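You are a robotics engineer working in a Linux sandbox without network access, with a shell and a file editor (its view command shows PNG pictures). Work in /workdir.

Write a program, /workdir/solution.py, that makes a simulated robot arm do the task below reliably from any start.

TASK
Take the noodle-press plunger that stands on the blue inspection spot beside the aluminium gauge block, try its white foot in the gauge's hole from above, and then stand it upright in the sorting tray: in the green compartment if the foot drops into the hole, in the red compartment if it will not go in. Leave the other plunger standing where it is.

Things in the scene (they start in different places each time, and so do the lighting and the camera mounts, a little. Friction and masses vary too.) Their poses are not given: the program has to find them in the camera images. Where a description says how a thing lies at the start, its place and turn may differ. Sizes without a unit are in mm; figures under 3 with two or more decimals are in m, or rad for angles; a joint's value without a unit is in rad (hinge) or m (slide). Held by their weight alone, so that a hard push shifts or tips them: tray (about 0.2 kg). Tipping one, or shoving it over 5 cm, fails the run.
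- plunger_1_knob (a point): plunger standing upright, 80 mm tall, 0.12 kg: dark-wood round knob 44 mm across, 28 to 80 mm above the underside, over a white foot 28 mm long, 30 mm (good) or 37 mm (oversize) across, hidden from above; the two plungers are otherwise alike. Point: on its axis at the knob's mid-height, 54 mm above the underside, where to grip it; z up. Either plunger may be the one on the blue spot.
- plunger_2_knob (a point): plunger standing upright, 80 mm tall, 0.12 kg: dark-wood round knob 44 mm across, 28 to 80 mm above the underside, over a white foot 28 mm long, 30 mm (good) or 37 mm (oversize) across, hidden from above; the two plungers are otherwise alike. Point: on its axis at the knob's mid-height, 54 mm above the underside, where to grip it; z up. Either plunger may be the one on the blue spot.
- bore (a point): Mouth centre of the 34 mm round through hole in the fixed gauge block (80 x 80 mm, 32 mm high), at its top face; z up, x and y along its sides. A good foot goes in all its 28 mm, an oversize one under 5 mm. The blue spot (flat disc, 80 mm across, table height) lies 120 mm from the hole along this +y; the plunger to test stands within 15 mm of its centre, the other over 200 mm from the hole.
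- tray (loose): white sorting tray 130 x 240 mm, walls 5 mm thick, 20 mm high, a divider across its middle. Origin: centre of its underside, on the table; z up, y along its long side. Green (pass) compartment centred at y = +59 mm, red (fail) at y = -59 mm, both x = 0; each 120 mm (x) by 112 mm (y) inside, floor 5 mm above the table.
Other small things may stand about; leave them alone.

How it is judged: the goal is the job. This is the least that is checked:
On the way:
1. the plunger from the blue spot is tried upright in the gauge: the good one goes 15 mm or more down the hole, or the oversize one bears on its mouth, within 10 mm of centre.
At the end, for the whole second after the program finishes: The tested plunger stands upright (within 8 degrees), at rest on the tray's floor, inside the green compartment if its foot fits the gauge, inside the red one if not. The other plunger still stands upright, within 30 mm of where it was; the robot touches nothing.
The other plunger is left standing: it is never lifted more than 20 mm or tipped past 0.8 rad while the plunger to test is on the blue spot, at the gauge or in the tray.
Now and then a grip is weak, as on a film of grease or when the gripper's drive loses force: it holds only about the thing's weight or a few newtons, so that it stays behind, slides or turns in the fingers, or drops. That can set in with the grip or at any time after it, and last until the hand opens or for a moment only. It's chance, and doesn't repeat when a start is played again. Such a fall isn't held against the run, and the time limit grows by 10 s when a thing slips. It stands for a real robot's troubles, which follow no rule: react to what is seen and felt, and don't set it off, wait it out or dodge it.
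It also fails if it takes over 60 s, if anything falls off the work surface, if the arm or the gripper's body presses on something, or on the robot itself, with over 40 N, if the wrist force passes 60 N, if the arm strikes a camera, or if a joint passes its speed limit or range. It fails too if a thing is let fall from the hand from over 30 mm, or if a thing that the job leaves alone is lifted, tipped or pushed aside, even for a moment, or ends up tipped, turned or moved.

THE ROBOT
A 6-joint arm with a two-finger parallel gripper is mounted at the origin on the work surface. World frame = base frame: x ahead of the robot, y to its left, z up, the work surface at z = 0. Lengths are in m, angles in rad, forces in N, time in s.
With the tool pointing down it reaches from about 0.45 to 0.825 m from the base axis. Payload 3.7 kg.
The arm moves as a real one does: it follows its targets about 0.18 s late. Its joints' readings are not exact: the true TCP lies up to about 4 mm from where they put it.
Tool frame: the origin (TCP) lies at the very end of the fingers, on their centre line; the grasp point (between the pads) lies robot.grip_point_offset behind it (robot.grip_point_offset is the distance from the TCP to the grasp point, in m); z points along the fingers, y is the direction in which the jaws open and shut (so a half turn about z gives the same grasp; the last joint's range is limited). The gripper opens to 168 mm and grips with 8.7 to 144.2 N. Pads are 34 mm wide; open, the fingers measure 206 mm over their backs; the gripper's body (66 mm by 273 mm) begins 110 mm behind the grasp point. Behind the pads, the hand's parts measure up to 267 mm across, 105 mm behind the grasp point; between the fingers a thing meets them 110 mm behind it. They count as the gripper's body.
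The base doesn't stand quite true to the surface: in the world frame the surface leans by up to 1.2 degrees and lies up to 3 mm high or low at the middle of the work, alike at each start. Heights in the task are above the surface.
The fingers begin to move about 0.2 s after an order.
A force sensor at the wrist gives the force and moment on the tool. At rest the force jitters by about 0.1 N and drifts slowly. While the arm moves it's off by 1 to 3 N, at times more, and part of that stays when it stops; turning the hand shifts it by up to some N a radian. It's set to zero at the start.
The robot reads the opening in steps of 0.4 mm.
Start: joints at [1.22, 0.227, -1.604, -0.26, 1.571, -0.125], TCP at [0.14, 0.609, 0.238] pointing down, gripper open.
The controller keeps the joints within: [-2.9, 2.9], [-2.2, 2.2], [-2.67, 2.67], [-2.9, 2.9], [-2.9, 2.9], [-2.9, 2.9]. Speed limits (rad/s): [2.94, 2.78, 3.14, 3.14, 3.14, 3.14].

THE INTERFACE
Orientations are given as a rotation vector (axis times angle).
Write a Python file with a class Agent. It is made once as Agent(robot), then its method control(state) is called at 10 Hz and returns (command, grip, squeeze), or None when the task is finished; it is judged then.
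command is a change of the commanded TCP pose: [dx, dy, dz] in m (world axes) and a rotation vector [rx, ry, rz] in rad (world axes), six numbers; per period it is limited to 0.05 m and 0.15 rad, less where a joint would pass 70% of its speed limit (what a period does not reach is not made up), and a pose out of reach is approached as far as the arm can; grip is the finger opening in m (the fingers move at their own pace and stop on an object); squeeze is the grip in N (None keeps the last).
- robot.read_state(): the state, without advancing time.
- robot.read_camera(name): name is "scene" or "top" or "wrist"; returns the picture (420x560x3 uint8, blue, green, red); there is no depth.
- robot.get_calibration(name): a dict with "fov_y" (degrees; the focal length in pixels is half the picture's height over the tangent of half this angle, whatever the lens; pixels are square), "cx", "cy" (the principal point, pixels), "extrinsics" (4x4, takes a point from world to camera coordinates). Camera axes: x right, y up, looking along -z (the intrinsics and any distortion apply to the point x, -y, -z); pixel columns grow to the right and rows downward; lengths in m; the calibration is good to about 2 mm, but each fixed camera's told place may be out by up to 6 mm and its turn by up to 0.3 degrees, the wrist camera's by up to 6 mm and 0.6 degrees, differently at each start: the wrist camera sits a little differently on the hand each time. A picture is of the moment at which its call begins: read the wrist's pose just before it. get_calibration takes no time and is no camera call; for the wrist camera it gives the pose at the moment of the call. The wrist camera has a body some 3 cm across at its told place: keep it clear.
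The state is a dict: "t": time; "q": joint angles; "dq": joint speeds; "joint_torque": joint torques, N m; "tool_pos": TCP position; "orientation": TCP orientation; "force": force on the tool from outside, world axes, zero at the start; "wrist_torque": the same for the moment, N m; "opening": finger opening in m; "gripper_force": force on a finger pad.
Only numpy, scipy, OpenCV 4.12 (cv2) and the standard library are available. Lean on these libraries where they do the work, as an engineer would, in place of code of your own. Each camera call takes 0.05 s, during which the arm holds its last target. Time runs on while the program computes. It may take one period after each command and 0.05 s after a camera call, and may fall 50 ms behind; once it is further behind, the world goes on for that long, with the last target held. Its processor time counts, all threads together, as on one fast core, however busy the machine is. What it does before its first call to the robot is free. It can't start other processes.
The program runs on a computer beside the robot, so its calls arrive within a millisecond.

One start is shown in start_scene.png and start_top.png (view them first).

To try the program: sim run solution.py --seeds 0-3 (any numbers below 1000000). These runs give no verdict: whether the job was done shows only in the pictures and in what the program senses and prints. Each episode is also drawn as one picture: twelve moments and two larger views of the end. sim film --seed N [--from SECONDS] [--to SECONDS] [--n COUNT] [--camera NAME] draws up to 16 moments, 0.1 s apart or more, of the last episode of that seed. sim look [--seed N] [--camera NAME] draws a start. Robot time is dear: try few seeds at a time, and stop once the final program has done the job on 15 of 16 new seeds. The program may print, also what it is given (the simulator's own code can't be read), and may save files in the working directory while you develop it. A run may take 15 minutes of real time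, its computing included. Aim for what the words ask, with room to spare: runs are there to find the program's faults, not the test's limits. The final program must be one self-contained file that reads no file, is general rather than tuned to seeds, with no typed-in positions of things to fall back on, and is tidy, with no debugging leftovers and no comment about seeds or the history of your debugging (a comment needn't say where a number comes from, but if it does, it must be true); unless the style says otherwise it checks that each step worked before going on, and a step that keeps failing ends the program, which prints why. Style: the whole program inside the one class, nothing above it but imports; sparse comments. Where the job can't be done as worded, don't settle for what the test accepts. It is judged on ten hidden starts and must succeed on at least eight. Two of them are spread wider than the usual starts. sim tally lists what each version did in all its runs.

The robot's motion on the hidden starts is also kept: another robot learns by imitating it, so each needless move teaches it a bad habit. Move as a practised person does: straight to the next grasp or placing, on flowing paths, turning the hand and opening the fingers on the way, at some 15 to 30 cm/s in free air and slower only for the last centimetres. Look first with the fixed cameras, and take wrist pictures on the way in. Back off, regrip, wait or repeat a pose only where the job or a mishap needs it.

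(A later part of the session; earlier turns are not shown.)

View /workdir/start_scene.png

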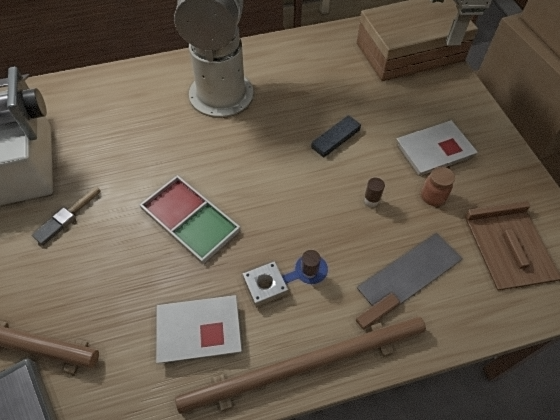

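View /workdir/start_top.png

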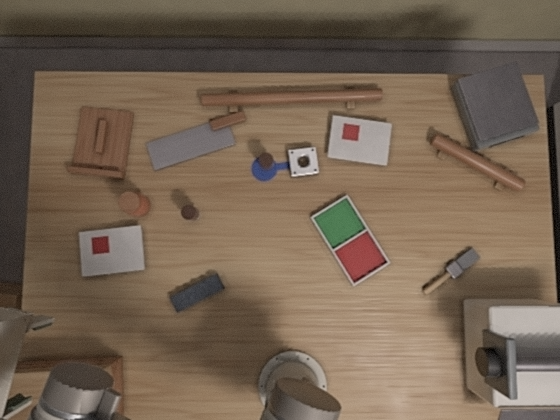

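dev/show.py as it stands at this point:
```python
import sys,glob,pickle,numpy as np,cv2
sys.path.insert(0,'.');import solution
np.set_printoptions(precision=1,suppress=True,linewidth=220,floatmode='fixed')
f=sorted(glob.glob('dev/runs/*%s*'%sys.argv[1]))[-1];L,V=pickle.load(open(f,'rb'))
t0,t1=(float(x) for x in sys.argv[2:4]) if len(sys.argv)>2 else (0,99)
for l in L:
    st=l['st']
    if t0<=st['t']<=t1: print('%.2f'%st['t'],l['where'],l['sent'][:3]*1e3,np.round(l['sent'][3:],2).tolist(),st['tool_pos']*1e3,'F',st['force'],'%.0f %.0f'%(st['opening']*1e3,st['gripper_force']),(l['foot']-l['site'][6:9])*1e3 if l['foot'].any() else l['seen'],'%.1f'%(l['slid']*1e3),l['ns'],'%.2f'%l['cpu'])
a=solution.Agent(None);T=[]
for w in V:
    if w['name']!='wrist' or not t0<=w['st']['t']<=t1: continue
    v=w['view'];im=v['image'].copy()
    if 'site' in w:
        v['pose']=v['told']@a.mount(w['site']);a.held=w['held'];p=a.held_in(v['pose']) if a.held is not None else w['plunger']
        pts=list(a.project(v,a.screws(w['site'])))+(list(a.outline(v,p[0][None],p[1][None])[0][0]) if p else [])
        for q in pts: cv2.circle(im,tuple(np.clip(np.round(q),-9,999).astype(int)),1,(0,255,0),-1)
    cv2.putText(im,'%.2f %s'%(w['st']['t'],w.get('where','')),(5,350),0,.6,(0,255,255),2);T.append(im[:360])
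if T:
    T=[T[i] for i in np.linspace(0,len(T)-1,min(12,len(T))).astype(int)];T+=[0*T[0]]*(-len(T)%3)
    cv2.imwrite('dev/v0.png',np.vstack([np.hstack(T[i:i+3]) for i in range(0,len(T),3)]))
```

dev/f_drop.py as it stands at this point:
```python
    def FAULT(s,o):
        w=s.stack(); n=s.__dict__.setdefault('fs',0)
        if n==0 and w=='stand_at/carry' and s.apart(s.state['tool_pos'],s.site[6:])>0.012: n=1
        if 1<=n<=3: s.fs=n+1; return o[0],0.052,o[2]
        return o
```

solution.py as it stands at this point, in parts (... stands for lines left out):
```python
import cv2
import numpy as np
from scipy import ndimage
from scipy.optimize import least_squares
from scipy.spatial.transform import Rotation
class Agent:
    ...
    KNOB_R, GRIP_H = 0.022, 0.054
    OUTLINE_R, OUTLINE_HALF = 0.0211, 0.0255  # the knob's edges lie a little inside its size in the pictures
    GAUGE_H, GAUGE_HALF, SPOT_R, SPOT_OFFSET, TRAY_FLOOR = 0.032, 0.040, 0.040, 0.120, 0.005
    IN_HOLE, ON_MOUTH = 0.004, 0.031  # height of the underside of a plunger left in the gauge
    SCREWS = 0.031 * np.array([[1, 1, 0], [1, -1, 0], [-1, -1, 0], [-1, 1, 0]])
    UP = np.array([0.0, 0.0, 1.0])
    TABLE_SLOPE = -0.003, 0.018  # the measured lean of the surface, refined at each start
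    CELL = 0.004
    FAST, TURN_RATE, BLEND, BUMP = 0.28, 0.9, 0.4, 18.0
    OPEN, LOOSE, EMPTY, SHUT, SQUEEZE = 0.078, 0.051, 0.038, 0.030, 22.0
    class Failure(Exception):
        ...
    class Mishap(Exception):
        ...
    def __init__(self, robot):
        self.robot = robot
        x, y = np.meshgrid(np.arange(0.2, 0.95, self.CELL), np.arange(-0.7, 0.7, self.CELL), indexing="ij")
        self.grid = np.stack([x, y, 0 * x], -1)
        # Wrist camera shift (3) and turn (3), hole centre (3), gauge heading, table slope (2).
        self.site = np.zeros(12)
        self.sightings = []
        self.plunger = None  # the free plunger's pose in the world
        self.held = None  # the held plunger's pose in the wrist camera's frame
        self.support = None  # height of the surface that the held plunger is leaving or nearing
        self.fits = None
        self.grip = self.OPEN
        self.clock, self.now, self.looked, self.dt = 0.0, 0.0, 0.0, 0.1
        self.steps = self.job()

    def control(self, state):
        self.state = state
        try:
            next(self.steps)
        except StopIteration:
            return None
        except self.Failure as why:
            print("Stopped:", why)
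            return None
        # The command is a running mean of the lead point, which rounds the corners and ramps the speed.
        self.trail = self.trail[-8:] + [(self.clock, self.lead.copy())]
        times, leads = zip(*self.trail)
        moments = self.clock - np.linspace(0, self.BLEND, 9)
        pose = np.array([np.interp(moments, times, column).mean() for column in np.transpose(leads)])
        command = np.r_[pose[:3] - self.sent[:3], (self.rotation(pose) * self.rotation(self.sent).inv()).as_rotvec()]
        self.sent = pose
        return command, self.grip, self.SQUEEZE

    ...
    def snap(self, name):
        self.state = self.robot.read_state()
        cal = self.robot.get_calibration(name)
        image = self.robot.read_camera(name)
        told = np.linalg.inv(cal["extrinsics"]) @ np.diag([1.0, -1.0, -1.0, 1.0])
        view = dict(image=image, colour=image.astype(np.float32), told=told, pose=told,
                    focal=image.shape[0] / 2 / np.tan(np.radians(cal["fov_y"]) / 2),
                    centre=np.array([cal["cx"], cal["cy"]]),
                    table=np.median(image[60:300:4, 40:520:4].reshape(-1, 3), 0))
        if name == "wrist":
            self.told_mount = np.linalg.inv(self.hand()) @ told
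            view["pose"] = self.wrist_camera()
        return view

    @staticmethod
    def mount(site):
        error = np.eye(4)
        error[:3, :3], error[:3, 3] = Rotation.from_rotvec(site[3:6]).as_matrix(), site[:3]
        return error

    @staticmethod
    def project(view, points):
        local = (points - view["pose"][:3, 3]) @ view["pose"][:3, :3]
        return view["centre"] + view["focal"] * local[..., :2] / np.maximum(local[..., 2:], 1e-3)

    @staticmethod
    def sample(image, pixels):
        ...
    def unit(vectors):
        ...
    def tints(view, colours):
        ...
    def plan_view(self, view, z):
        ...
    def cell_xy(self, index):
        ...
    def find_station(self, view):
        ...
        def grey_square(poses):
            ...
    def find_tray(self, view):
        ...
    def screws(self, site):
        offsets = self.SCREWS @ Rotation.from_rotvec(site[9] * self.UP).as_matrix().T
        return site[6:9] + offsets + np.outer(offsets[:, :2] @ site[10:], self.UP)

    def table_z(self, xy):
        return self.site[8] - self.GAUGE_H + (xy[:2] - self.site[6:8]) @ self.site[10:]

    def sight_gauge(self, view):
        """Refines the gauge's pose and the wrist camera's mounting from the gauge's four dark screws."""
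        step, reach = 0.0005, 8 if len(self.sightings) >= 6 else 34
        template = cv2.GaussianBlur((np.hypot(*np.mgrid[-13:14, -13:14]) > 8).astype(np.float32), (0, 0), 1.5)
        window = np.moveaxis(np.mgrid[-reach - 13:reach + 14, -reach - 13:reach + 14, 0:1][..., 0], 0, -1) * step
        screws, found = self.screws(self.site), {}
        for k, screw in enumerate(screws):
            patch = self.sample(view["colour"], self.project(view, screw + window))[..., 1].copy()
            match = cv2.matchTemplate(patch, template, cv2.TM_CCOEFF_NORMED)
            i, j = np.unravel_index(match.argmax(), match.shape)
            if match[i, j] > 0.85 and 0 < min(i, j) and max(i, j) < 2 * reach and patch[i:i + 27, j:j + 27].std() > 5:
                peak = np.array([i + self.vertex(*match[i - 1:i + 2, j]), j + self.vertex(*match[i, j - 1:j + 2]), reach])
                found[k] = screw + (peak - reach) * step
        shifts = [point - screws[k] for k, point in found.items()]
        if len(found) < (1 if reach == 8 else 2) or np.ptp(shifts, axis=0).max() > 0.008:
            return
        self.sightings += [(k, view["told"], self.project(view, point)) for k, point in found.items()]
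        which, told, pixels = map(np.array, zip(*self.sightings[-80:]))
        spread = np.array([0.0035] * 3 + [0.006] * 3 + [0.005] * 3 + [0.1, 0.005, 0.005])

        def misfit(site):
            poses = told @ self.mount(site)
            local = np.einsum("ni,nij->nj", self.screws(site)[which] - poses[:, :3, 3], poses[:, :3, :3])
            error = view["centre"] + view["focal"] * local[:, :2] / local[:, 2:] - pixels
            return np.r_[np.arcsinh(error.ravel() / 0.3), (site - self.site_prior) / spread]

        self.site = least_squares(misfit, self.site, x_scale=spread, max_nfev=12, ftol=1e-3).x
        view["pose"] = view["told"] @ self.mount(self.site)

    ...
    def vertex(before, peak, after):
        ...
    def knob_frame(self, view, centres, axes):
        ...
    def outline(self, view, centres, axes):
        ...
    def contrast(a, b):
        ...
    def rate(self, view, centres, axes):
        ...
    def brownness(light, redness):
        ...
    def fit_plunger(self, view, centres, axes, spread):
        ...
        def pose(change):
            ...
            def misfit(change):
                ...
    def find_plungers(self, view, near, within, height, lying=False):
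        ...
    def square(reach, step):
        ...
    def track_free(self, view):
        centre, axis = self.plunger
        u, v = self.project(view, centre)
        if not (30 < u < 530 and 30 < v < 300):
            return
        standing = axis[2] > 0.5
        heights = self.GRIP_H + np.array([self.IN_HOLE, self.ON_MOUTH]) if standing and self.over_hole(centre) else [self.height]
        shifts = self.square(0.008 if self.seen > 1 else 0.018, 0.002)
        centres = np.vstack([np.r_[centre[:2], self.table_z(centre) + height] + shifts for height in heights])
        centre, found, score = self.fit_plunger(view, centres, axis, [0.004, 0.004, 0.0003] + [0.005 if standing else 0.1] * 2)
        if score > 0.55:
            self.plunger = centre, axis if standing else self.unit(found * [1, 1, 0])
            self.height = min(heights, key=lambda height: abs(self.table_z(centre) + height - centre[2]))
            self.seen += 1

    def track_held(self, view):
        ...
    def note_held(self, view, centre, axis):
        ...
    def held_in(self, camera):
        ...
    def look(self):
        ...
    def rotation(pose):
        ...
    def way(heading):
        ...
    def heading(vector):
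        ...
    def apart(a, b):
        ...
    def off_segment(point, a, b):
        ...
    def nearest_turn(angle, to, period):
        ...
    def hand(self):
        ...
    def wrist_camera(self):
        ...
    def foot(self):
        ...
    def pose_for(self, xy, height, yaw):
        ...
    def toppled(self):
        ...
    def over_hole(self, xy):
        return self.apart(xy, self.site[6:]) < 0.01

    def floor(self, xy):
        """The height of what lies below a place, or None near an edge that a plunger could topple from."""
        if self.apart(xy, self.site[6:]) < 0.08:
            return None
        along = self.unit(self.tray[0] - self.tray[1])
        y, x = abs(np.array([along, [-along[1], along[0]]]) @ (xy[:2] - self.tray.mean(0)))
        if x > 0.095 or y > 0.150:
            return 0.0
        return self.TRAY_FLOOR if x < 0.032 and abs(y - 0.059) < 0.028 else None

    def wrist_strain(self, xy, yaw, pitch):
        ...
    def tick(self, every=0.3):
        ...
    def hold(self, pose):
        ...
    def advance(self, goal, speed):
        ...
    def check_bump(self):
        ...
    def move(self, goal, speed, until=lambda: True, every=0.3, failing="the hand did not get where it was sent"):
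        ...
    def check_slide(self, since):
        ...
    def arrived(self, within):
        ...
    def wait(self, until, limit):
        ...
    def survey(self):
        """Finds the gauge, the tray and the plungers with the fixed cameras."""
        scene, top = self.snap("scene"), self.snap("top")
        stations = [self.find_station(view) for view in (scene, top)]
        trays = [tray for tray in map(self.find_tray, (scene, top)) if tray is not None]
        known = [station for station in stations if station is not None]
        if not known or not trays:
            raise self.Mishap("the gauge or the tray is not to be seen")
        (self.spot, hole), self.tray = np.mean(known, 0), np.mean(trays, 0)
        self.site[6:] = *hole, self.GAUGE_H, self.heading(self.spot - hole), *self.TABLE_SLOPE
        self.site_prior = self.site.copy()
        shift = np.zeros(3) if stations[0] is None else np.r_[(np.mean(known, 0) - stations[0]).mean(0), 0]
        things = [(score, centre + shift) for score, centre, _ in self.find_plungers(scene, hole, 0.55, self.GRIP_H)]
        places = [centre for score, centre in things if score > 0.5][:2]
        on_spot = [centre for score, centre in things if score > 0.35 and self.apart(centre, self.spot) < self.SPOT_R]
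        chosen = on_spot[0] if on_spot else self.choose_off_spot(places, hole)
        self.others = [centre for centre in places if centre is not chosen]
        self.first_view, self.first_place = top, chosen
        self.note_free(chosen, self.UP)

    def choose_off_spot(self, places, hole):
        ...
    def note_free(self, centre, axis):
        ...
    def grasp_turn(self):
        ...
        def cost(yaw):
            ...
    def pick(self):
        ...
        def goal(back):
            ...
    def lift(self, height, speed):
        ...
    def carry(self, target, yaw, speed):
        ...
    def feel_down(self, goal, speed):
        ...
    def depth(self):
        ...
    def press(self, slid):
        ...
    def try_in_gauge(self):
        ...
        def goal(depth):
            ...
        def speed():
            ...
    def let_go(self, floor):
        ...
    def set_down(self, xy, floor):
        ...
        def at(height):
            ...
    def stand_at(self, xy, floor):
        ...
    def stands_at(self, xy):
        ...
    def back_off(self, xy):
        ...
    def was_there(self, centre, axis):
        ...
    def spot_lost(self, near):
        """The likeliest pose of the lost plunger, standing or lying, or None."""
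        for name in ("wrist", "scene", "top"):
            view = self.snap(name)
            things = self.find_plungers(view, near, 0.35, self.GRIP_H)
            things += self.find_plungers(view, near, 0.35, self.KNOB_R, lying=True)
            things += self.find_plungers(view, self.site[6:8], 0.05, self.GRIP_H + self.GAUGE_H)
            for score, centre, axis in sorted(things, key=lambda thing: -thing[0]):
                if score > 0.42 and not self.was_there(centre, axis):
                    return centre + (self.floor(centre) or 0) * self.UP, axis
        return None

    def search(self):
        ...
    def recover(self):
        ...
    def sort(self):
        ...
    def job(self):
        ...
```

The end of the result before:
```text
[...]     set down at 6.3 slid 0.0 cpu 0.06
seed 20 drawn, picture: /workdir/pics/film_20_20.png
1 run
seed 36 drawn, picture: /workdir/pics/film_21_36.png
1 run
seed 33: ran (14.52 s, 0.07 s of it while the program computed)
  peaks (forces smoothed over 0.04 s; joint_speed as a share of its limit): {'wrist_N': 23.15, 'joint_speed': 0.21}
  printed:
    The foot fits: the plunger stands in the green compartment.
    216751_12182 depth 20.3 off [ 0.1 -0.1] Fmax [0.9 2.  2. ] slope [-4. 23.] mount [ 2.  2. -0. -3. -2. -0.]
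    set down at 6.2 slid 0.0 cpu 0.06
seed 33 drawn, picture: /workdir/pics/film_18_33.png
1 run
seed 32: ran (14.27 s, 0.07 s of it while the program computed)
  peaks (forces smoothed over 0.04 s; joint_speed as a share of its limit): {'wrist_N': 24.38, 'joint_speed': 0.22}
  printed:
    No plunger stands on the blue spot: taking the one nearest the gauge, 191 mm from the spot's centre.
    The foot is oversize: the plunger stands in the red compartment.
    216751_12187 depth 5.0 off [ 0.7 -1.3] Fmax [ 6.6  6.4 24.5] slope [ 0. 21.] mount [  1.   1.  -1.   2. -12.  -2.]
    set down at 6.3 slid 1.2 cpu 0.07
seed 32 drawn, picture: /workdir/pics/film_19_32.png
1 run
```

```bash
cd /workdir; python3 dev/show.py 12187 6 9.2 | cut -c1-170; cat > dev/chk.py <<'E'
import sys,glob,pickle,numpy as np,cv2
sys.path.insert(0,'.');import solution
np.set_printoptions(precision=2,suppress=True,linewidth=200)
a=solution.Agent(None);T=[]
for f in sorted(glob.glob('dev/runs/*'))[-int(sys.argv[1]):]:
    L,V=pickle.load(open(f,'rb'));a.site=L[0]['site']
    if len(L)<5: continue
    for w in V: w['view']['colour']=w['view']['image'].astype(np.float32)
    sc,tp=V[0]['view'],V[1]['view'];sh=np.r_[(a.find_station(tp)-a.find_station(sc)).mean(0),0]
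    o=[(s,np.multiply(*a.rate(tp,c+sh+a.square(.008,.002),a.UP)).max()) for s,c,_ in a.find_plungers(sc,a.site[6:8],.55,.054)[:5]]
    w=V[-1];v=w['view'];v['pose']=v['told']@a.mount(w['site']);e=a.rate(v,w['plunger'][0][None],a.UP)
    print(f[-16:],np.array(o).T.round(2).tolist(),'end',np.ravel(e))
    fits=min(l['foot'][2]-l['site'][8] for l in L if 'feel_down' in l['where'] and 'try_in' in l['where'])<-.015
    w=[w for w in V if w.get('where','').endswith('stand_at/carry')];w=w[min(2,len(w)-1)];v=w['view'];v['pose']=v['told']@a.mount(w['site']);a.held=w['held'];c,ax=a.held_in(v['pose'])
    x,y=a.project(v,c-.04*ax);T.append(cv2.putText(cv2.resize(cv2.getRectSubPix(v['image'],(70,60),(float(x),float(y)-8)),None,fx=4,fy=4,interpolation=2),f[-9:-4]+(' fits' if fits else ' over'),(3,20),0,.7,(0,255,255),2))
T+=[0*T[0]]*(-len(T)%6);cv2.imwrite('dev/v0.png',np.vstack([np.hstack(T[i:i+6]) for i in range(0,len(T),6)]))
E
python3 dev/chk.py 30
```

View /workdir/dev/v0.png

```text
6.08 sort/try_in_gauge/carry [430.8 -75.9  93.0] [-0.2, 0.0] [448.8 -25.6  95.2] F [-0.2  1.1 -0.8] 44 22 [26.4 74.5 20.9] 0.0 10 0.00
6.17 sort/try_in_gauge/move [426.6 -88.0  92.2] [-0.2, 0.0] [442.2 -43.8  94.4] F [-0.9 -0.1 -0.2] 44 22 [19.7 56.2 20.1] 0.0 10 0.00
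6.28 sort/try_in_gauge/move [423.0 -98.3  89.9] [-0.2, 0.0] [435.5 -63.3  93.9] F [-2.5  0.1 -1.1] 44 22 [13.1 36.7 19.8] 0.0 12 0.03
6.42 sort/try_in_gauge/move [422.4 -99.9  88.0] [-0.2, 0.0] [428.6 -83.5  93.3] F [-0.8 -0.5 -1.2] 44 22 [ 6.3 16.5 19.2] 0.0 12 0.00
6.53 sort/try_in_gauge/move [ 422.4 -100.0   86.2] [-0.2, 0.0] [425.9 -91.5  92.2] F [-1.1  0.3 -0.3] 44 22 [ 3.6  8.4 18.0] 0.0 12 0.00
6.62 sort/try_in_gauge/feel_down [ 422.3 -100.0   83.5] [-0.2, 0.0] [424.0 -96.6  90.3] F [-0.8 -0.6  0.1] 44 22 [ 1.6  3.2 16.2] 0.0 14 0.04
6.78 sort/try_in_gauge/feel_down [ 422.3 -100.0   81.7] [-0.2, 0.0] [422.7 -98.5  87.2] F [-0.9  0.9 -1.3] 44 22 [ 0.3  1.3 13.0] 0.0 14 0.00
6.88 sort/try_in_gauge/feel_down [ 422.3 -100.0   79.8] [-0.2, 0.0] [422.8 -98.8  85.5] F [-0.7  1.3 -1.0] 44 22 [ 0.4  1.0 11.4] 0.0 14 0.00
6.97 sort/try_in_gauge/feel_down [422.4 -99.9  76.6] [-0.2, 0.0] [422.7 -98.9  83.4] F [-1.5  0.7 -1.5] 44 22 [ 0.3 -0.1  9.0] 0.0 16 0.04
7.12 sort/try_in_gauge/feel_down [422.4 -99.9  74.9] [-0.2, 0.0] [422.4 -99.2  80.7] F [-0.6  0.2 -1.4] 44 22 [ 0.1 -0.3  6.2] 0.0 16 0.00
7.22 sort/try_in_gauge/feel_down [422.4 -99.9  73.6] [-0.2, 0.0] [422.8 -99.4  79.1] F [-0.4  0.6 -0.6] 44 22 [ 0.4 -0.6  4.6] 0.0 16 0.00
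7.33 sort/try_in_gauge/feel_down [422.4 -99.8  71.8] [-0.2, 0.0] [422.5 -99.4  76.7] F [-0.8  0.6 -1.3] 44 22 [ 0.0 -1.0  2.1] 0.0 18 0.03
7.47 sort/try_in_gauge/feel_down [422.4 -99.7  70.6] [-0.2, 0.0] [422.3 -99.3  74.4] F [-1.5  0.8 -0.8] 44 22 [-0.2 -0.9 -0.3] 0.0 18 0.00
7.58 sort/try_in_gauge/feel_down [422.4 -99.6  69.4] [-0.2, 0.0] [422.6 -99.5  73.5] F [-0.8  0.3 -1.2] 44 22 [ 0.2 -1.1 -1.1] 0.0 18 0.00
7.67 sort/try_in_gauge/feel_down [422.4 -99.5  67.6] [-0.2, 0.0] [422.6 -99.5  72.2] F [-0.5  0.2 -1.1] 44 22 [-0.1 -1.3 -2.6] 0.0 20 0.03
7.83 sort/try_in_gauge/feel_down [422.4 -99.4  66.5] [-0.2, 0.0] [422.5 -99.4  70.3] F [-0.5  1.8  0.5] 44 22 [-0.2 -1.2 -4.5] 0.0 20 0.00
7.92 sort/try_in_gauge/press [422.4 -99.4  68.6] [-0.2, 0.0] [423.2 -99.4  69.8] F [-4.5  5.0 13.4] 44 22 [ 0.7 -1.3 -5.0] 0.0 20 0.00
8.03 sort/try_in_gauge/press [422.0 -99.1  69.0] [-0.2, 0.0] [424.2 -99.6  69.5] F [-6.6  6.4 24.5] 44 22 [-0.8 -0.5 -3.9] 1.2 22 0.04
8.18 sort/try_in_gauge/press [421.9 -98.9  69.0] [-0.2, 0.0] [423.9 -99.4  69.5] F [-3.5  2.9 13.0] 44 22 [-1.1 -0.4 -3.9] 1.2 22 0.00
8.28 sort/try_in_gauge/press [421.8 -98.9  68.9] [-0.2, 0.0] [423.4 -99.3  69.7] F [-1.5  1.7  5.9] 44 22 [-1.6 -0.2 -3.7] 1.2 22 0.00
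8.38 sort/try_in_gauge/press [421.8 -98.9  68.8] [-0.2, 0.0] [423.0 -99.2  69.8] F [-0.6  0.8  4.1] 44 22 [-1.7 -0.2 -2.4] 1.2 24 0.04
8.53 sort/try_in_gauge/press [421.9 -98.9  68.6] [-0.2, 0.0] [422.7 -99.0  69.8] F [ 0.8 -0.2  4.8] 44 22 [-2.1 -0.1 -2.4] 1.2 24 0.00
8.62 sort/try_in_gauge/press [422.0 -99.0  68.5] [-0.2, 0.0] [422.6 -99.0  69.8] F [ 1.1 -0.4  5.5] 44 22 [-2.2 -0.0 -2.4] 1.2 24 0.00
8.72 sort/stand_at/carry/lift/move [422.0 -99.0  71.2] [-0.2, 0.0] [422.6 -99.0  69.8] F [ 1.1 -0.5  5.6] 44 22 [-1.8 -0.2 -0.9] 1.2 28 0.07
8.93 sort/stand_at/carry/lift/move [422.0 -99.0  76.7] [-0.2, 0.0] [422.6 -99.0  69.8] F [ 1.4 -0.8  6.0] 44 22 [-1.8 -0.2 -0.9] 1.2 28 0.00
9.03 sort/stand_at/carry/lift/move [422.0 -99.0  80.9] [-0.2, 0.0] [421.6 -98.7  70.0] F [ 3.0 -2.1  1.7] 44 22 [-2.9  0.2 -0.7] 1.2 28 0.00
9.12 sort/stand_at/carry/lift/move [422.0 -99.0  84.7] [-0.2, 0.0] [420.1 -98.0  72.2] F [-1.0  0.9 -2.4] 44 22 [-4.6  0.9  1.4] 1.2 28 0.00
215988_10878.pkl [[0.8399999737739563, 0.7099999785423279, 0.3100000023841858, 0.30000001192092896, 0.30000001192092896], [0.5299999713897705, 0.6100000143051147, 0.28999999165534973, 0.11999999731779099, 0.14000000059604645]] end [0.66 0.48]
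216022_12710.pkl [[0.7099999785423279, 0.6899999976158142, 0.3100000023841858, 0.28999999165534973, 0.27000001072883606], [0.5600000023841858, 0.5400000214576721, 0.15000000596046448, 0.17000000178813934, 0.1899999976158142]] end [0.7  0.38]
216022_12720.pkl [[0.800000011920929, 0.7099999785423279, 0.3100000023841858, 0.18000000715255737, 0.18000000715255737], [0.7799999713897705, 0.5899999737739563, 0.33000001311302185, 0.18000000715255737, 0.23999999463558197]] end [0.75 0.7 ]
216023_12714.pkl [[0.8799999952316284, 0.6200000047683716, 0.28999999165534973, 0.2800000011920929, 0.2800000011920929], [0.49000000953674316, 0.3400000035762787, 0.20000000298023224, 0.10000000149011612, 0.10999999940395355]] end [0.76 0.65]
216026_12921.pkl [[0.7300000190734863, 0.6299999952316284, 0.27000001072883606, 0.25999999046325684, 0.25], [0.5, 0.5099999904632568, 0.14000000059604645, 0.20000000298023224, 0.15000000596046448]] end [0.83 0.83]
216047_17589.pkl [[0.800000011920929, 0.7799999713897705, 0.3799999952316284, 0.3700000047683716, 0.36000001430511475], [0.5400000214576721, 0.5799999833106995, 0.12999999523162842, 0.17000000178813934, 0.30000001192092896]] end [0.72 0.93]
216151_24986.pkl [[0.8799999952316284, 0.6200000047683716, 0.28999999165534973, 0.2800000011920929, 0.2800000011920929], [0.49000000953674316, 0.3400000035762787, 0.20000000298023224, 0.10000000149011612, 0.10999999940395355]] end [0.77 0.69]
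216196_27130.pkl [[0.7099999785423279, 0.6899999976158142, 0.3100000023841858, 0.28999999165534973, 0.27000001072883606], [0.5600000023841858, 0.5400000214576721, 0.15000000596046448, 0.17000000178813934, 0.1899999976158142]] end [0.76 0.51]
/216438_3316.pkl [[0.7200000286102295, 0.550000011920929, 0.38999998569488525, 0.3799999952316284, 0.3700000047683716], [0.5899999737739563, 0.5799999833106995, 0.14000000059604645, 0.25, 0.15000000596046448]] end [0.84 0.71]
/216638_6286.pkl [[0.7900000214576721, 0.7799999713897705, 0.3799999952316284, 0.3700000047683716, 0.3499999940395355], [0.5299999713897705, 0.5899999737739563, 0.12999999523162842, 0.1599999964237213, 0.05999999865889549]] end [0.71 0.96]
/216682_9846.pkl [[0.7599999904632568, 0.7400000095367432, 0.36000001430511475, 0.3100000023841858, 0.27000001072883606], [0.5099999904632568, 0.6299999952316284, 0.23000000417232513, 0.2199999988079071, 0.12999999523162842]] end [0.73 0.82]
216751_12182.pkl [[0.7699999809265137, 0.46000000834465027, 0.46000000834465027, 0.3799999952316284, 0.3199999928474426], [0.41999998688697815, 0.28999999165534973, 0.5699999928474426, 0.11999999731779099, 0.10000000149011612]] end [0.68 0.61]
216751_12185.pkl [[0.7900000214576721, 0.6800000071525574, 0.33000001311302185, 0.3199999928474426, 0.3100000023841858], [0.5099999904632568, 0.4099999964237213, 0.11999999731779099, 0.09000000357627869, 0.10999999940395355]] end [0.8  0.61]
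216751_12187.pkl [[0.7300000190734863, 0.6399999856948853, 0.38999998569488525, 0.36000001430511475, 0.33000001311302185], [0.5, 0.41999998688697815, 0.25999999046325684, 0.17000000178813934, 0.07999999821186066]] end [0.73 0.48]
216751_12191.pkl [[0.8600000143051147, 0.8299999833106995, 0.30000001192092896, 0.25, 0.2199999988079071], [0.5299999713897705, 0.6600000262260437, 0.25, 0.14000000059604645, 0.23000000417232513]] end [0.72 0.7 ]
```

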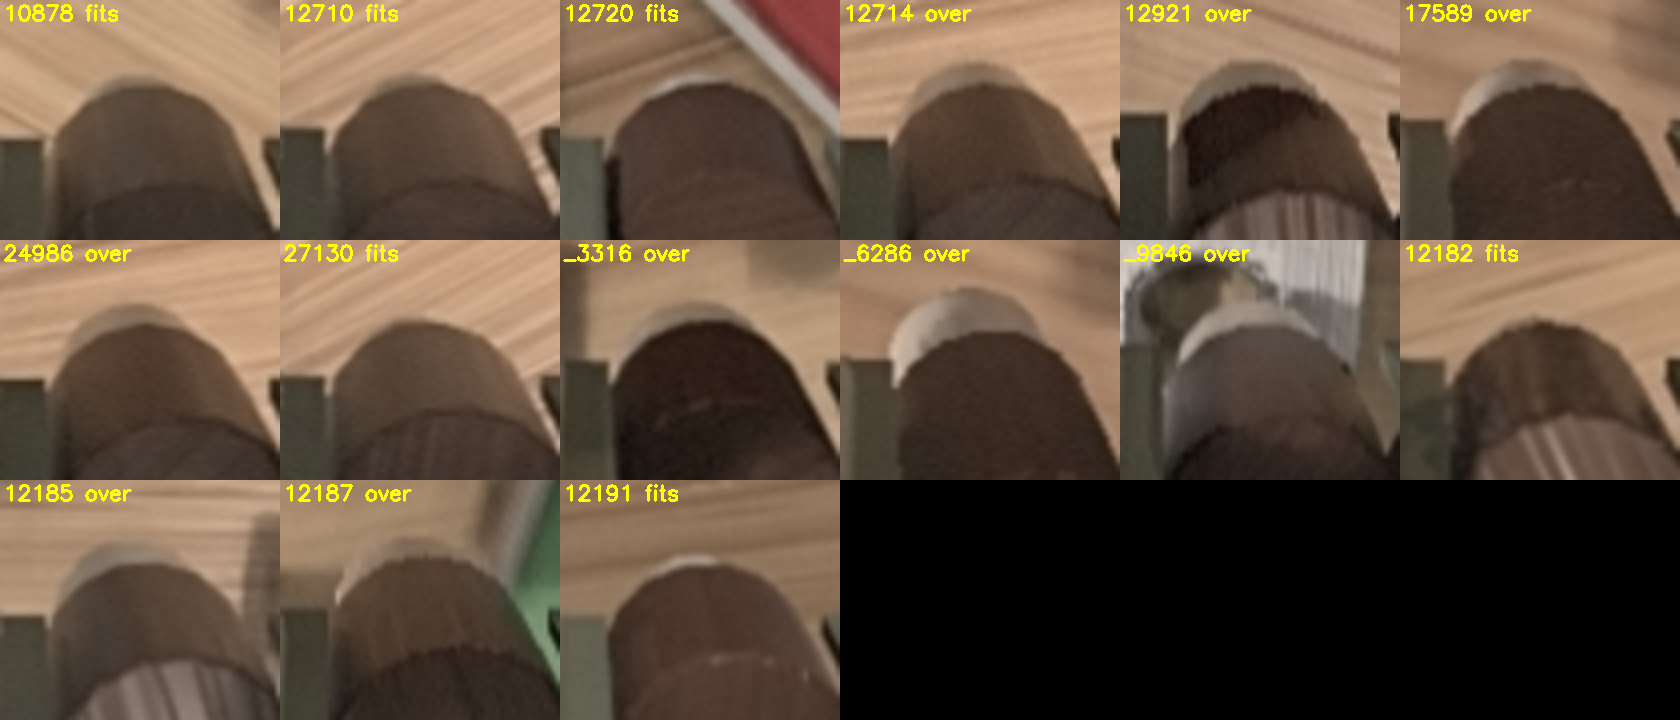

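```bash
cd /workdir; cat > dev/site.py <<'E'
import sys,glob,pickle,numpy as np,cv2
sys.path.insert(0,'.');import solution
np.set_printoptions(precision=1,suppress=True,linewidth=200,floatmode='fixed')
L,V=pickle.load(open(glob.glob('dev/runs/*%s*'%sys.argv[1])[0],'rb'))
a=solution.Agent(None);a.site=L[0]['site'].copy();a.site_prior=a.site.copy();print(a.site*1e3)
for w in V[2:]:
    if 'stand_at' in w.get('where',''):break
    v=w['view'];v['colour']=v['image'].astype(np.float32);v['pose']=v['told']@a.mount(a.site);n=len(a.sightings);a.sight_gauge(v)
    P=a.project(v,a.screws(a.site))
    print('%.2f'%w['st']['t'],a.site*1e3,[(k,(p-P[k]).round(1).tolist()) for k,_,p in a.sightings[n:]])
E
python3 dev/site.py 12187; python3 dev/show.py 12187 1.5 8 >/dev/null
```

View /workdir/dev/v0.png

```text
[   0.0    0.0    0.0    0.0    0.0    0.0  422.1  -94.8   32.0 1372.3   -3.0   18.0]
1.48 [   0.0    0.0    0.0    0.0    0.0    0.0  422.1  -94.8   32.0 1372.3   -3.0   18.0] []
1.82 [   0.0    0.0    0.0    0.0    0.0    0.0  422.1  -94.8   32.0 1372.3   -3.0   18.0] []
2.17 [   0.0    0.0    0.0    0.0    0.0    0.0  422.1  -94.8   32.0 1372.3   -3.0   18.0] []
2.52 [   0.0    0.0    0.0    0.0    0.0    0.0  422.1  -94.8   32.0 1372.3   -3.0   18.0] []
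2.88 [   0.0    0.0    0.0    0.0    0.0    0.0  422.1  -94.8   32.0 1372.3   -3.0   18.0] []
3.23 [   0.0    0.0    0.0    0.0    0.0    0.0  422.1  -94.8   32.0 1372.3   -3.0   18.0] []
3.88 [   0.0    0.0    0.0    0.0    0.0    0.0  422.1  -94.8   32.0 1372.3   -3.0   18.0] []
4.53 [   0.0    0.0    0.0    0.0    0.0    0.0  422.1  -94.8   32.0 1372.3   -3.0   18.0] []
4.88 [   0.0    0.0    0.0    0.0    0.0    0.0  422.1  -94.8   32.0 1372.3   -3.0   18.0] []
5.22 [  -1.5    0.0   -0.5    1.0    1.5    0.9  421.3  -97.8   31.0 1348.3   -3.4   19.9] [(0, [0.3, 0.1]), (1, [-0.0, -0.1]), (3, [-0.2, 0.0])]
5.58 [  -1.6    0.4   -0.4    2.1    2.1   -1.6  422.0  -98.1   30.9 1353.1   -3.6   22.1] [(0, [0.2, 0.0]), (1, [-0.0, -0.0]), (2, [-0.1, -0.1]), (3, [-0.1, -0.0])]
5.92 [  -1.4    0.4   -0.3    1.6    1.2   -1.8  422.1  -97.6   31.2 1354.2   -2.8   22.9] [(1, [-0.1, 0.0]), (2, [-0.2, -0.1]), (3, [-0.0, -0.1])]
6.28 [  -1.3    0.4   -0.4    1.6    0.7   -1.6  422.1  -97.5   31.1 1354.6   -2.6   23.4] [(1, [0.1, 0.1]), (2, [-0.5, -0.2])]
6.62 [  -1.4    0.4   -0.2    1.3    2.1   -2.4  422.4  -97.7   31.6 1355.5   -2.2   23.4] [(1, [-1.9, -0.2]), (2, [-2.4, -0.4])]
6.97 [  -1.4    0.3    0.8   -1.1    6.1   -1.8  422.4  -97.6   33.5 1357.3   -0.7   21.7] [(1, [-1.0, -0.3]), (2, [-2.0, -0.1])]
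7.33 [  -1.2    0.2    1.1   -2.0    6.1   -1.7  422.4  -97.2   34.0 1357.6    0.0   20.8] [(1, [-0.4, -0.2]), (2, [-1.8, -0.0])]
7.67 [  -0.9    0.3    1.0   -1.7    3.5   -1.8  422.5  -96.6   33.8 1357.3    0.5   20.4] [(1, [-0.2, -0.4]), (2, [-1.4, -0.0])]
8.03 [  -0.5    0.5    0.5   -0.2   -0.8   -1.9  422.9  -95.7   33.0 1357.1    0.6   20.6] [(1, [0.0, -0.2]), (2, [-1.0, -0.1])]
8.38 [  -0.0    0.5   -0.0    0.8   -5.8   -2.1  423.0  -94.8   32.1 1356.7    0.4   21.0] [(1, [0.1, -0.0]), (2, [-0.6, 0.0])]
8.72 [   0.4    0.6   -0.4    1.5  -10.1   -2.3  423.1  -94.0   31.3 1356.3    0.2   21.3] [(1, [0.2, -0.1]), (2, [-0.4, 0.0])]
```

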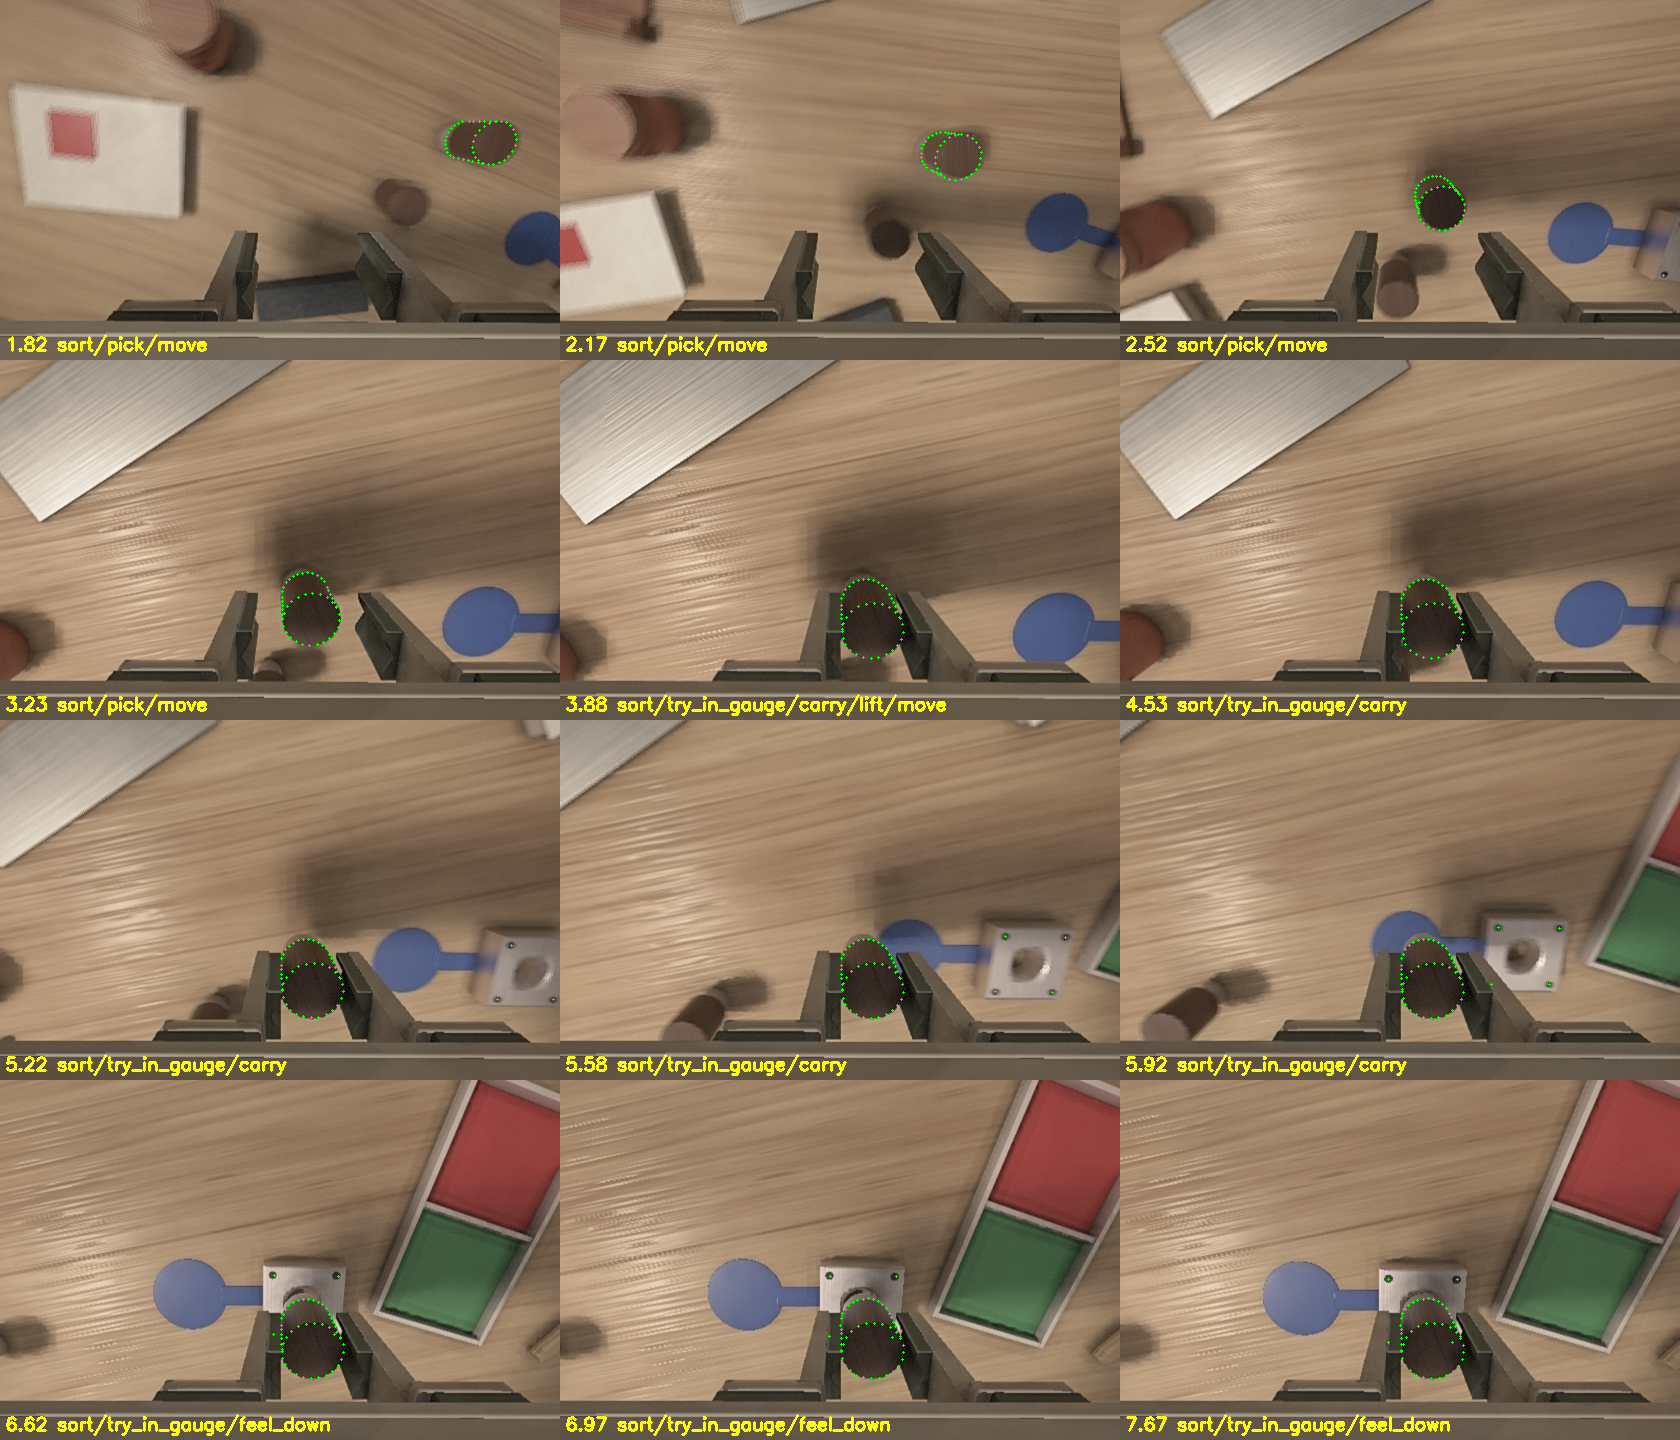

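```bash
cd /workdir; python3 - <<'E'
exec(open('dev/ed.py').read())
rep('''hole centre (3), gauge heading, table slope (2).
        self.site = np.zeros(12)
''','''hole centre (3), gauge heading, table slope (2), blur's delay.
        self.site = np.zeros(13)
        self.state, self.velocity = None, np.zeros(3)
''')
s=s.replace("@ self.site[10:]","@ self.site[10:12]").replace("@ site[10:]","@ site[10:12]").replace("self.site[6:] =","self.site[6:12] =").replace("self.site[6:])","self.site[6:8])")
rep('''    def control(self, state):
''','''    def control(self, state):
        if self.state is not None:
            self.velocity = (state["tool_pos"] - self.state["tool_pos"]) / (state["t"] - self.state["t"])
''')
rep('''            view["pose"] = self.wrist_camera()
''','''            view["pose"] = self.exposed_at(told, self.velocity, self.site)
''')
rep('''    @staticmethod
    def project(''','''    def exposed_at(self, told, velocity, site):
        """Where the wrist camera truly was at the middle of a picture's exposure."""
        pose = told @ self.mount(site)
        pose[..., :3, 3] -= site[12] * velocity
        return pose

    @staticmethod
    def project(''')
rep('(k, view["told"], self','(k, view["told"], self.velocity, self')
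rep("which, told, pixels =","which, told, velocities, pixels =")
rep("[0.1, 0.005, 0.005])","[0.1, 0.005, 0.005, 0.01])\n        noise = 0.3 + np.linalg.norm(velocities, axis=1, keepdims=True)")
rep("poses = told @ self.mount(site)\n            local","poses = self.exposed_at(told, velocities, site)\n            local")
rep("np.arcsinh(error.ravel() / 0.3)","np.arcsinh(error / noise).ravel()")
rep('''view["pose"] = view["told"] @ self.mount(self.site)''','''view["pose"] = self.exposed_at(view["told"], self.velocity, self.site)''')
rep("8 if len(self.sightings) >= 6 else 34","12 if len(self.sightings) >= 6 else 34")
rep("(1 if reach == 8 else 2)","(1 if len(self.sightings) >= 6 else 2)")
a=s.index("        shift = np.zeros(3) if stations"); b=s.index("        chosen = on_spot")
s=s[:a]+'''        # The gauge and its spot show how far each camera is out.
        scene_shift, top_shift = (np.zeros(3) if station is None else np.r_[([self.spot, hole] - station).mean(0), 0]
                                  for station in stations)
        things = []
        for score, centre, _ in self.find_plungers(scene, hole, 0.55, self.GRIP_H)[:8]:
            centre = centre + scene_shift
            from_above = np.multiply(*self.rate(top, centre - top_shift + self.square(0.008, 0.002), self.UP))
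            things.append(((score + from_above.max()) / 2, centre))
        things.sort(key=lambda thing: -thing[0])
        places = [centre for score, centre in things[:2] if score > 0.4]
        on_spot = [centre for score, centre in things if score > 0.3 and self.apart(centre, self.spot) < self.SPOT_R]
'''+s[b:]
rep('''                if score > 0.42 and not self.was_there(centre, axis):
''','''                least = 0.25 if self.apart(centre, self.tray[0]) < 0.06 else 0.42  # the green floor tints the knob
                if score > least and not self.was_there(centre, axis):
''')
rep("if score > 0.55:","if score > 0.5:")
save()
t=open('dev/site.py').read()
t=t.replace("a.site=L[0]['site'].copy()","a.site=np.r_[L[0]['site'],0][:13]").replace("v=w['view'];v['colour']","i=max(k for k,l in enumerate(L) if l['st']['t']<=w['st']['t']+1e-6);a.velocity=(L[i]['st']['tool_pos']-L[i-1]['st']['tool_pos'])/(L[i]['st']['t']-L[i-1]['st']['t'])\n    v=w['view'];v['colour']").replace("v['told']@a.mount(a.site)","a.exposed_at(v['told'],a.velocity,a.site)").replace("k,_,p","k,_,_,p")
open('dev/site.py','w').write(t)
E
mv dev/site.py dev/sitefit.py; python3 dev/sitefit.py 12187 | tail -11; for r in 12191 12182 12185 12921 3316 9846; do python3 dev/sitefit.py $r | tail -1; done; grep -n "site\[6:\]" solution.py; awk 'length>120{print FILENAME":"NR": "$0}' solution.py
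```

```text
5.22 [  -1.2    0.0   -0.4    0.1    0.7    0.5  421.4  -97.2   31.2 1349.0   -2.9   19.0    2.1] [(0, [0.3, 0.1]), (1, [-0.0, -0.1]), (3, [-0.2, -0.0])]
5.58 [  -1.3    0.3   -0.5    0.9    1.2   -1.0  421.8  -97.5   31.0 1352.9   -3.2   20.2    2.0] [(0, [0.2, 0.0]), (1, [0.0, -0.1]), (2, [-0.2, -0.1]), (3, [-0.1, -0.0])]
5.92 [  -1.2    0.3   -0.4    0.5    0.7   -1.6  422.0  -97.2   31.2 1354.2   -2.7   20.8    1.8] [(1, [-0.0, 0.1]), (2, [-0.2, -0.1]), (3, [-0.1, -0.1])]
6.28 [  -1.1    0.3   -0.4    0.6    0.2   -1.6  422.1  -97.0   31.1 1354.9   -2.6   21.2    2.6] [(1, [0.2, 0.1]), (2, [-0.5, -0.2])]
6.62 [  -0.3    0.5   -0.4    0.8   -0.2   -2.3  422.7  -95.5   30.9 1355.9   -2.5   21.5   13.7] [(1, [0.1, -0.0]), (2, [-0.2, -0.2])]
6.97 [  -0.3    0.4   -0.4    1.0   -0.3   -2.4  422.7  -95.6   30.9 1355.8   -2.5   21.5   12.6] [(1, [0.1, -0.0]), (2, [0.0, 0.0])]
7.33 [  -0.3    0.4   -0.5    0.9   -0.8   -2.3  422.7  -95.5   30.8 1355.7   -2.6   21.6   12.5] [(1, [0.2, 0.0]), (2, [-0.0, 0.0])]
7.67 [  -0.3    0.5   -0.5    1.5   -0.8   -2.4  422.8  -95.6   30.7 1355.3   -2.7   21.6   12.5] [(1, [0.1, -0.1]), (2, [0.0, 0.0])]
8.03 [  -0.3    0.5   -0.5    1.5   -0.8   -2.4  422.8  -95.6   30.7 1355.5   -2.7   21.6   12.4] [(1, [0.2, 0.1]), (2, [0.1, -0.0])]
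8.38 [  -0.3    0.5   -0.5    1.8   -0.8   -2.4  422.8  -95.6   30.6 1355.5   -2.7   21.7   12.3] [(1, [0.2, -0.0]), (2, [0.0, -0.0])]
8.72 [  -0.3    0.6   -0.6    1.9   -1.1   -2.4  422.8  -95.6   30.6 1355.5   -2.8   21.7   12.3] [(1, [0.2, -0.0]), (2, [-0.0, 0.0])]
7.60 [   0.2    1.2   -1.0   -4.8   -2.0    6.1  498.3   60.4   29.3 1454.0    0.2   19.9    0.5] [(1, [0.2, 0.0]), (2, [0.1, -0.0])]
7.97 [   2.8    3.5    0.3    1.9    2.5   -0.4  612.5   74.6   30.5 1272.3   -2.1   20.3    4.3] [(2, [-0.3, 0.2])]
7.43 [   0.4   -0.9   -0.5    8.2    4.6    7.4  566.2   22.1   31.4 1596.8   -4.4   17.1   -0.0] [(1, [0.0, 0.1]), (2, [0.0, -0.0])]
6.56 [   5.6   -5.0   -1.8    5.2   -0.1    2.2  514.1   61.9   31.9 1912.8    0.3    5.9    4.4] [(1, [0.1, 0.1]), (2, [0.0, 0.0])]
11.96 [  -0.9    2.3   -0.4    0.3    0.8    0.4  452.9  126.5   29.7 1310.4   -3.6   18.0   -0.6] [(1, [0.0, -0.1]), (2, [0.0, -0.0])]
12.36 [   0.9    1.2   -1.3   -1.1    2.1    0.6  423.6  -12.1   28.9 1585.3   -3.1   18.0    0.1] [(1, [0.1, 0.0]), (2, [0.0, 0.0])]
solution.py:185:                 peak = np.array([i + self.vertex(*match[i - 1:i + 2, j]), j + self.vertex(*match[i, j - 1:j + 2]), reach])
solution.py:319:         heights = self.GRIP_H + np.array([self.IN_HOLE, self.ON_MOUTH]) if standing and self.over_hole(centre) else [self.height]
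solution.py:322:         centre, found, score = self.fit_plunger(view, centres, axis, [0.004, 0.004, 0.0003] + [0.005 if standing else 0.1] * 2)
solution.py:544:         best = self.nearest_turn(self.site[9] + np.pi / 2, outward, np.pi)  # the gauge is then in view beside the fingers
solution.py:591:         centre, axis, score = self.fit_plunger(view, centre + self.square(0.009, 0.001), self.unit(axis - jaws * (axis @ jaws)),
solution.py:603:         yield from self.move(lambda: goal, speed, lambda: self.state["tool_pos"][2] > start + 0.007 and self.arrived(0.024), None)
solution.py:623:             if self.slid < slid - 0.008 and self.floor(self.foot() + self.sent[:3] - self.state["tool_pos"]) is not None:
```

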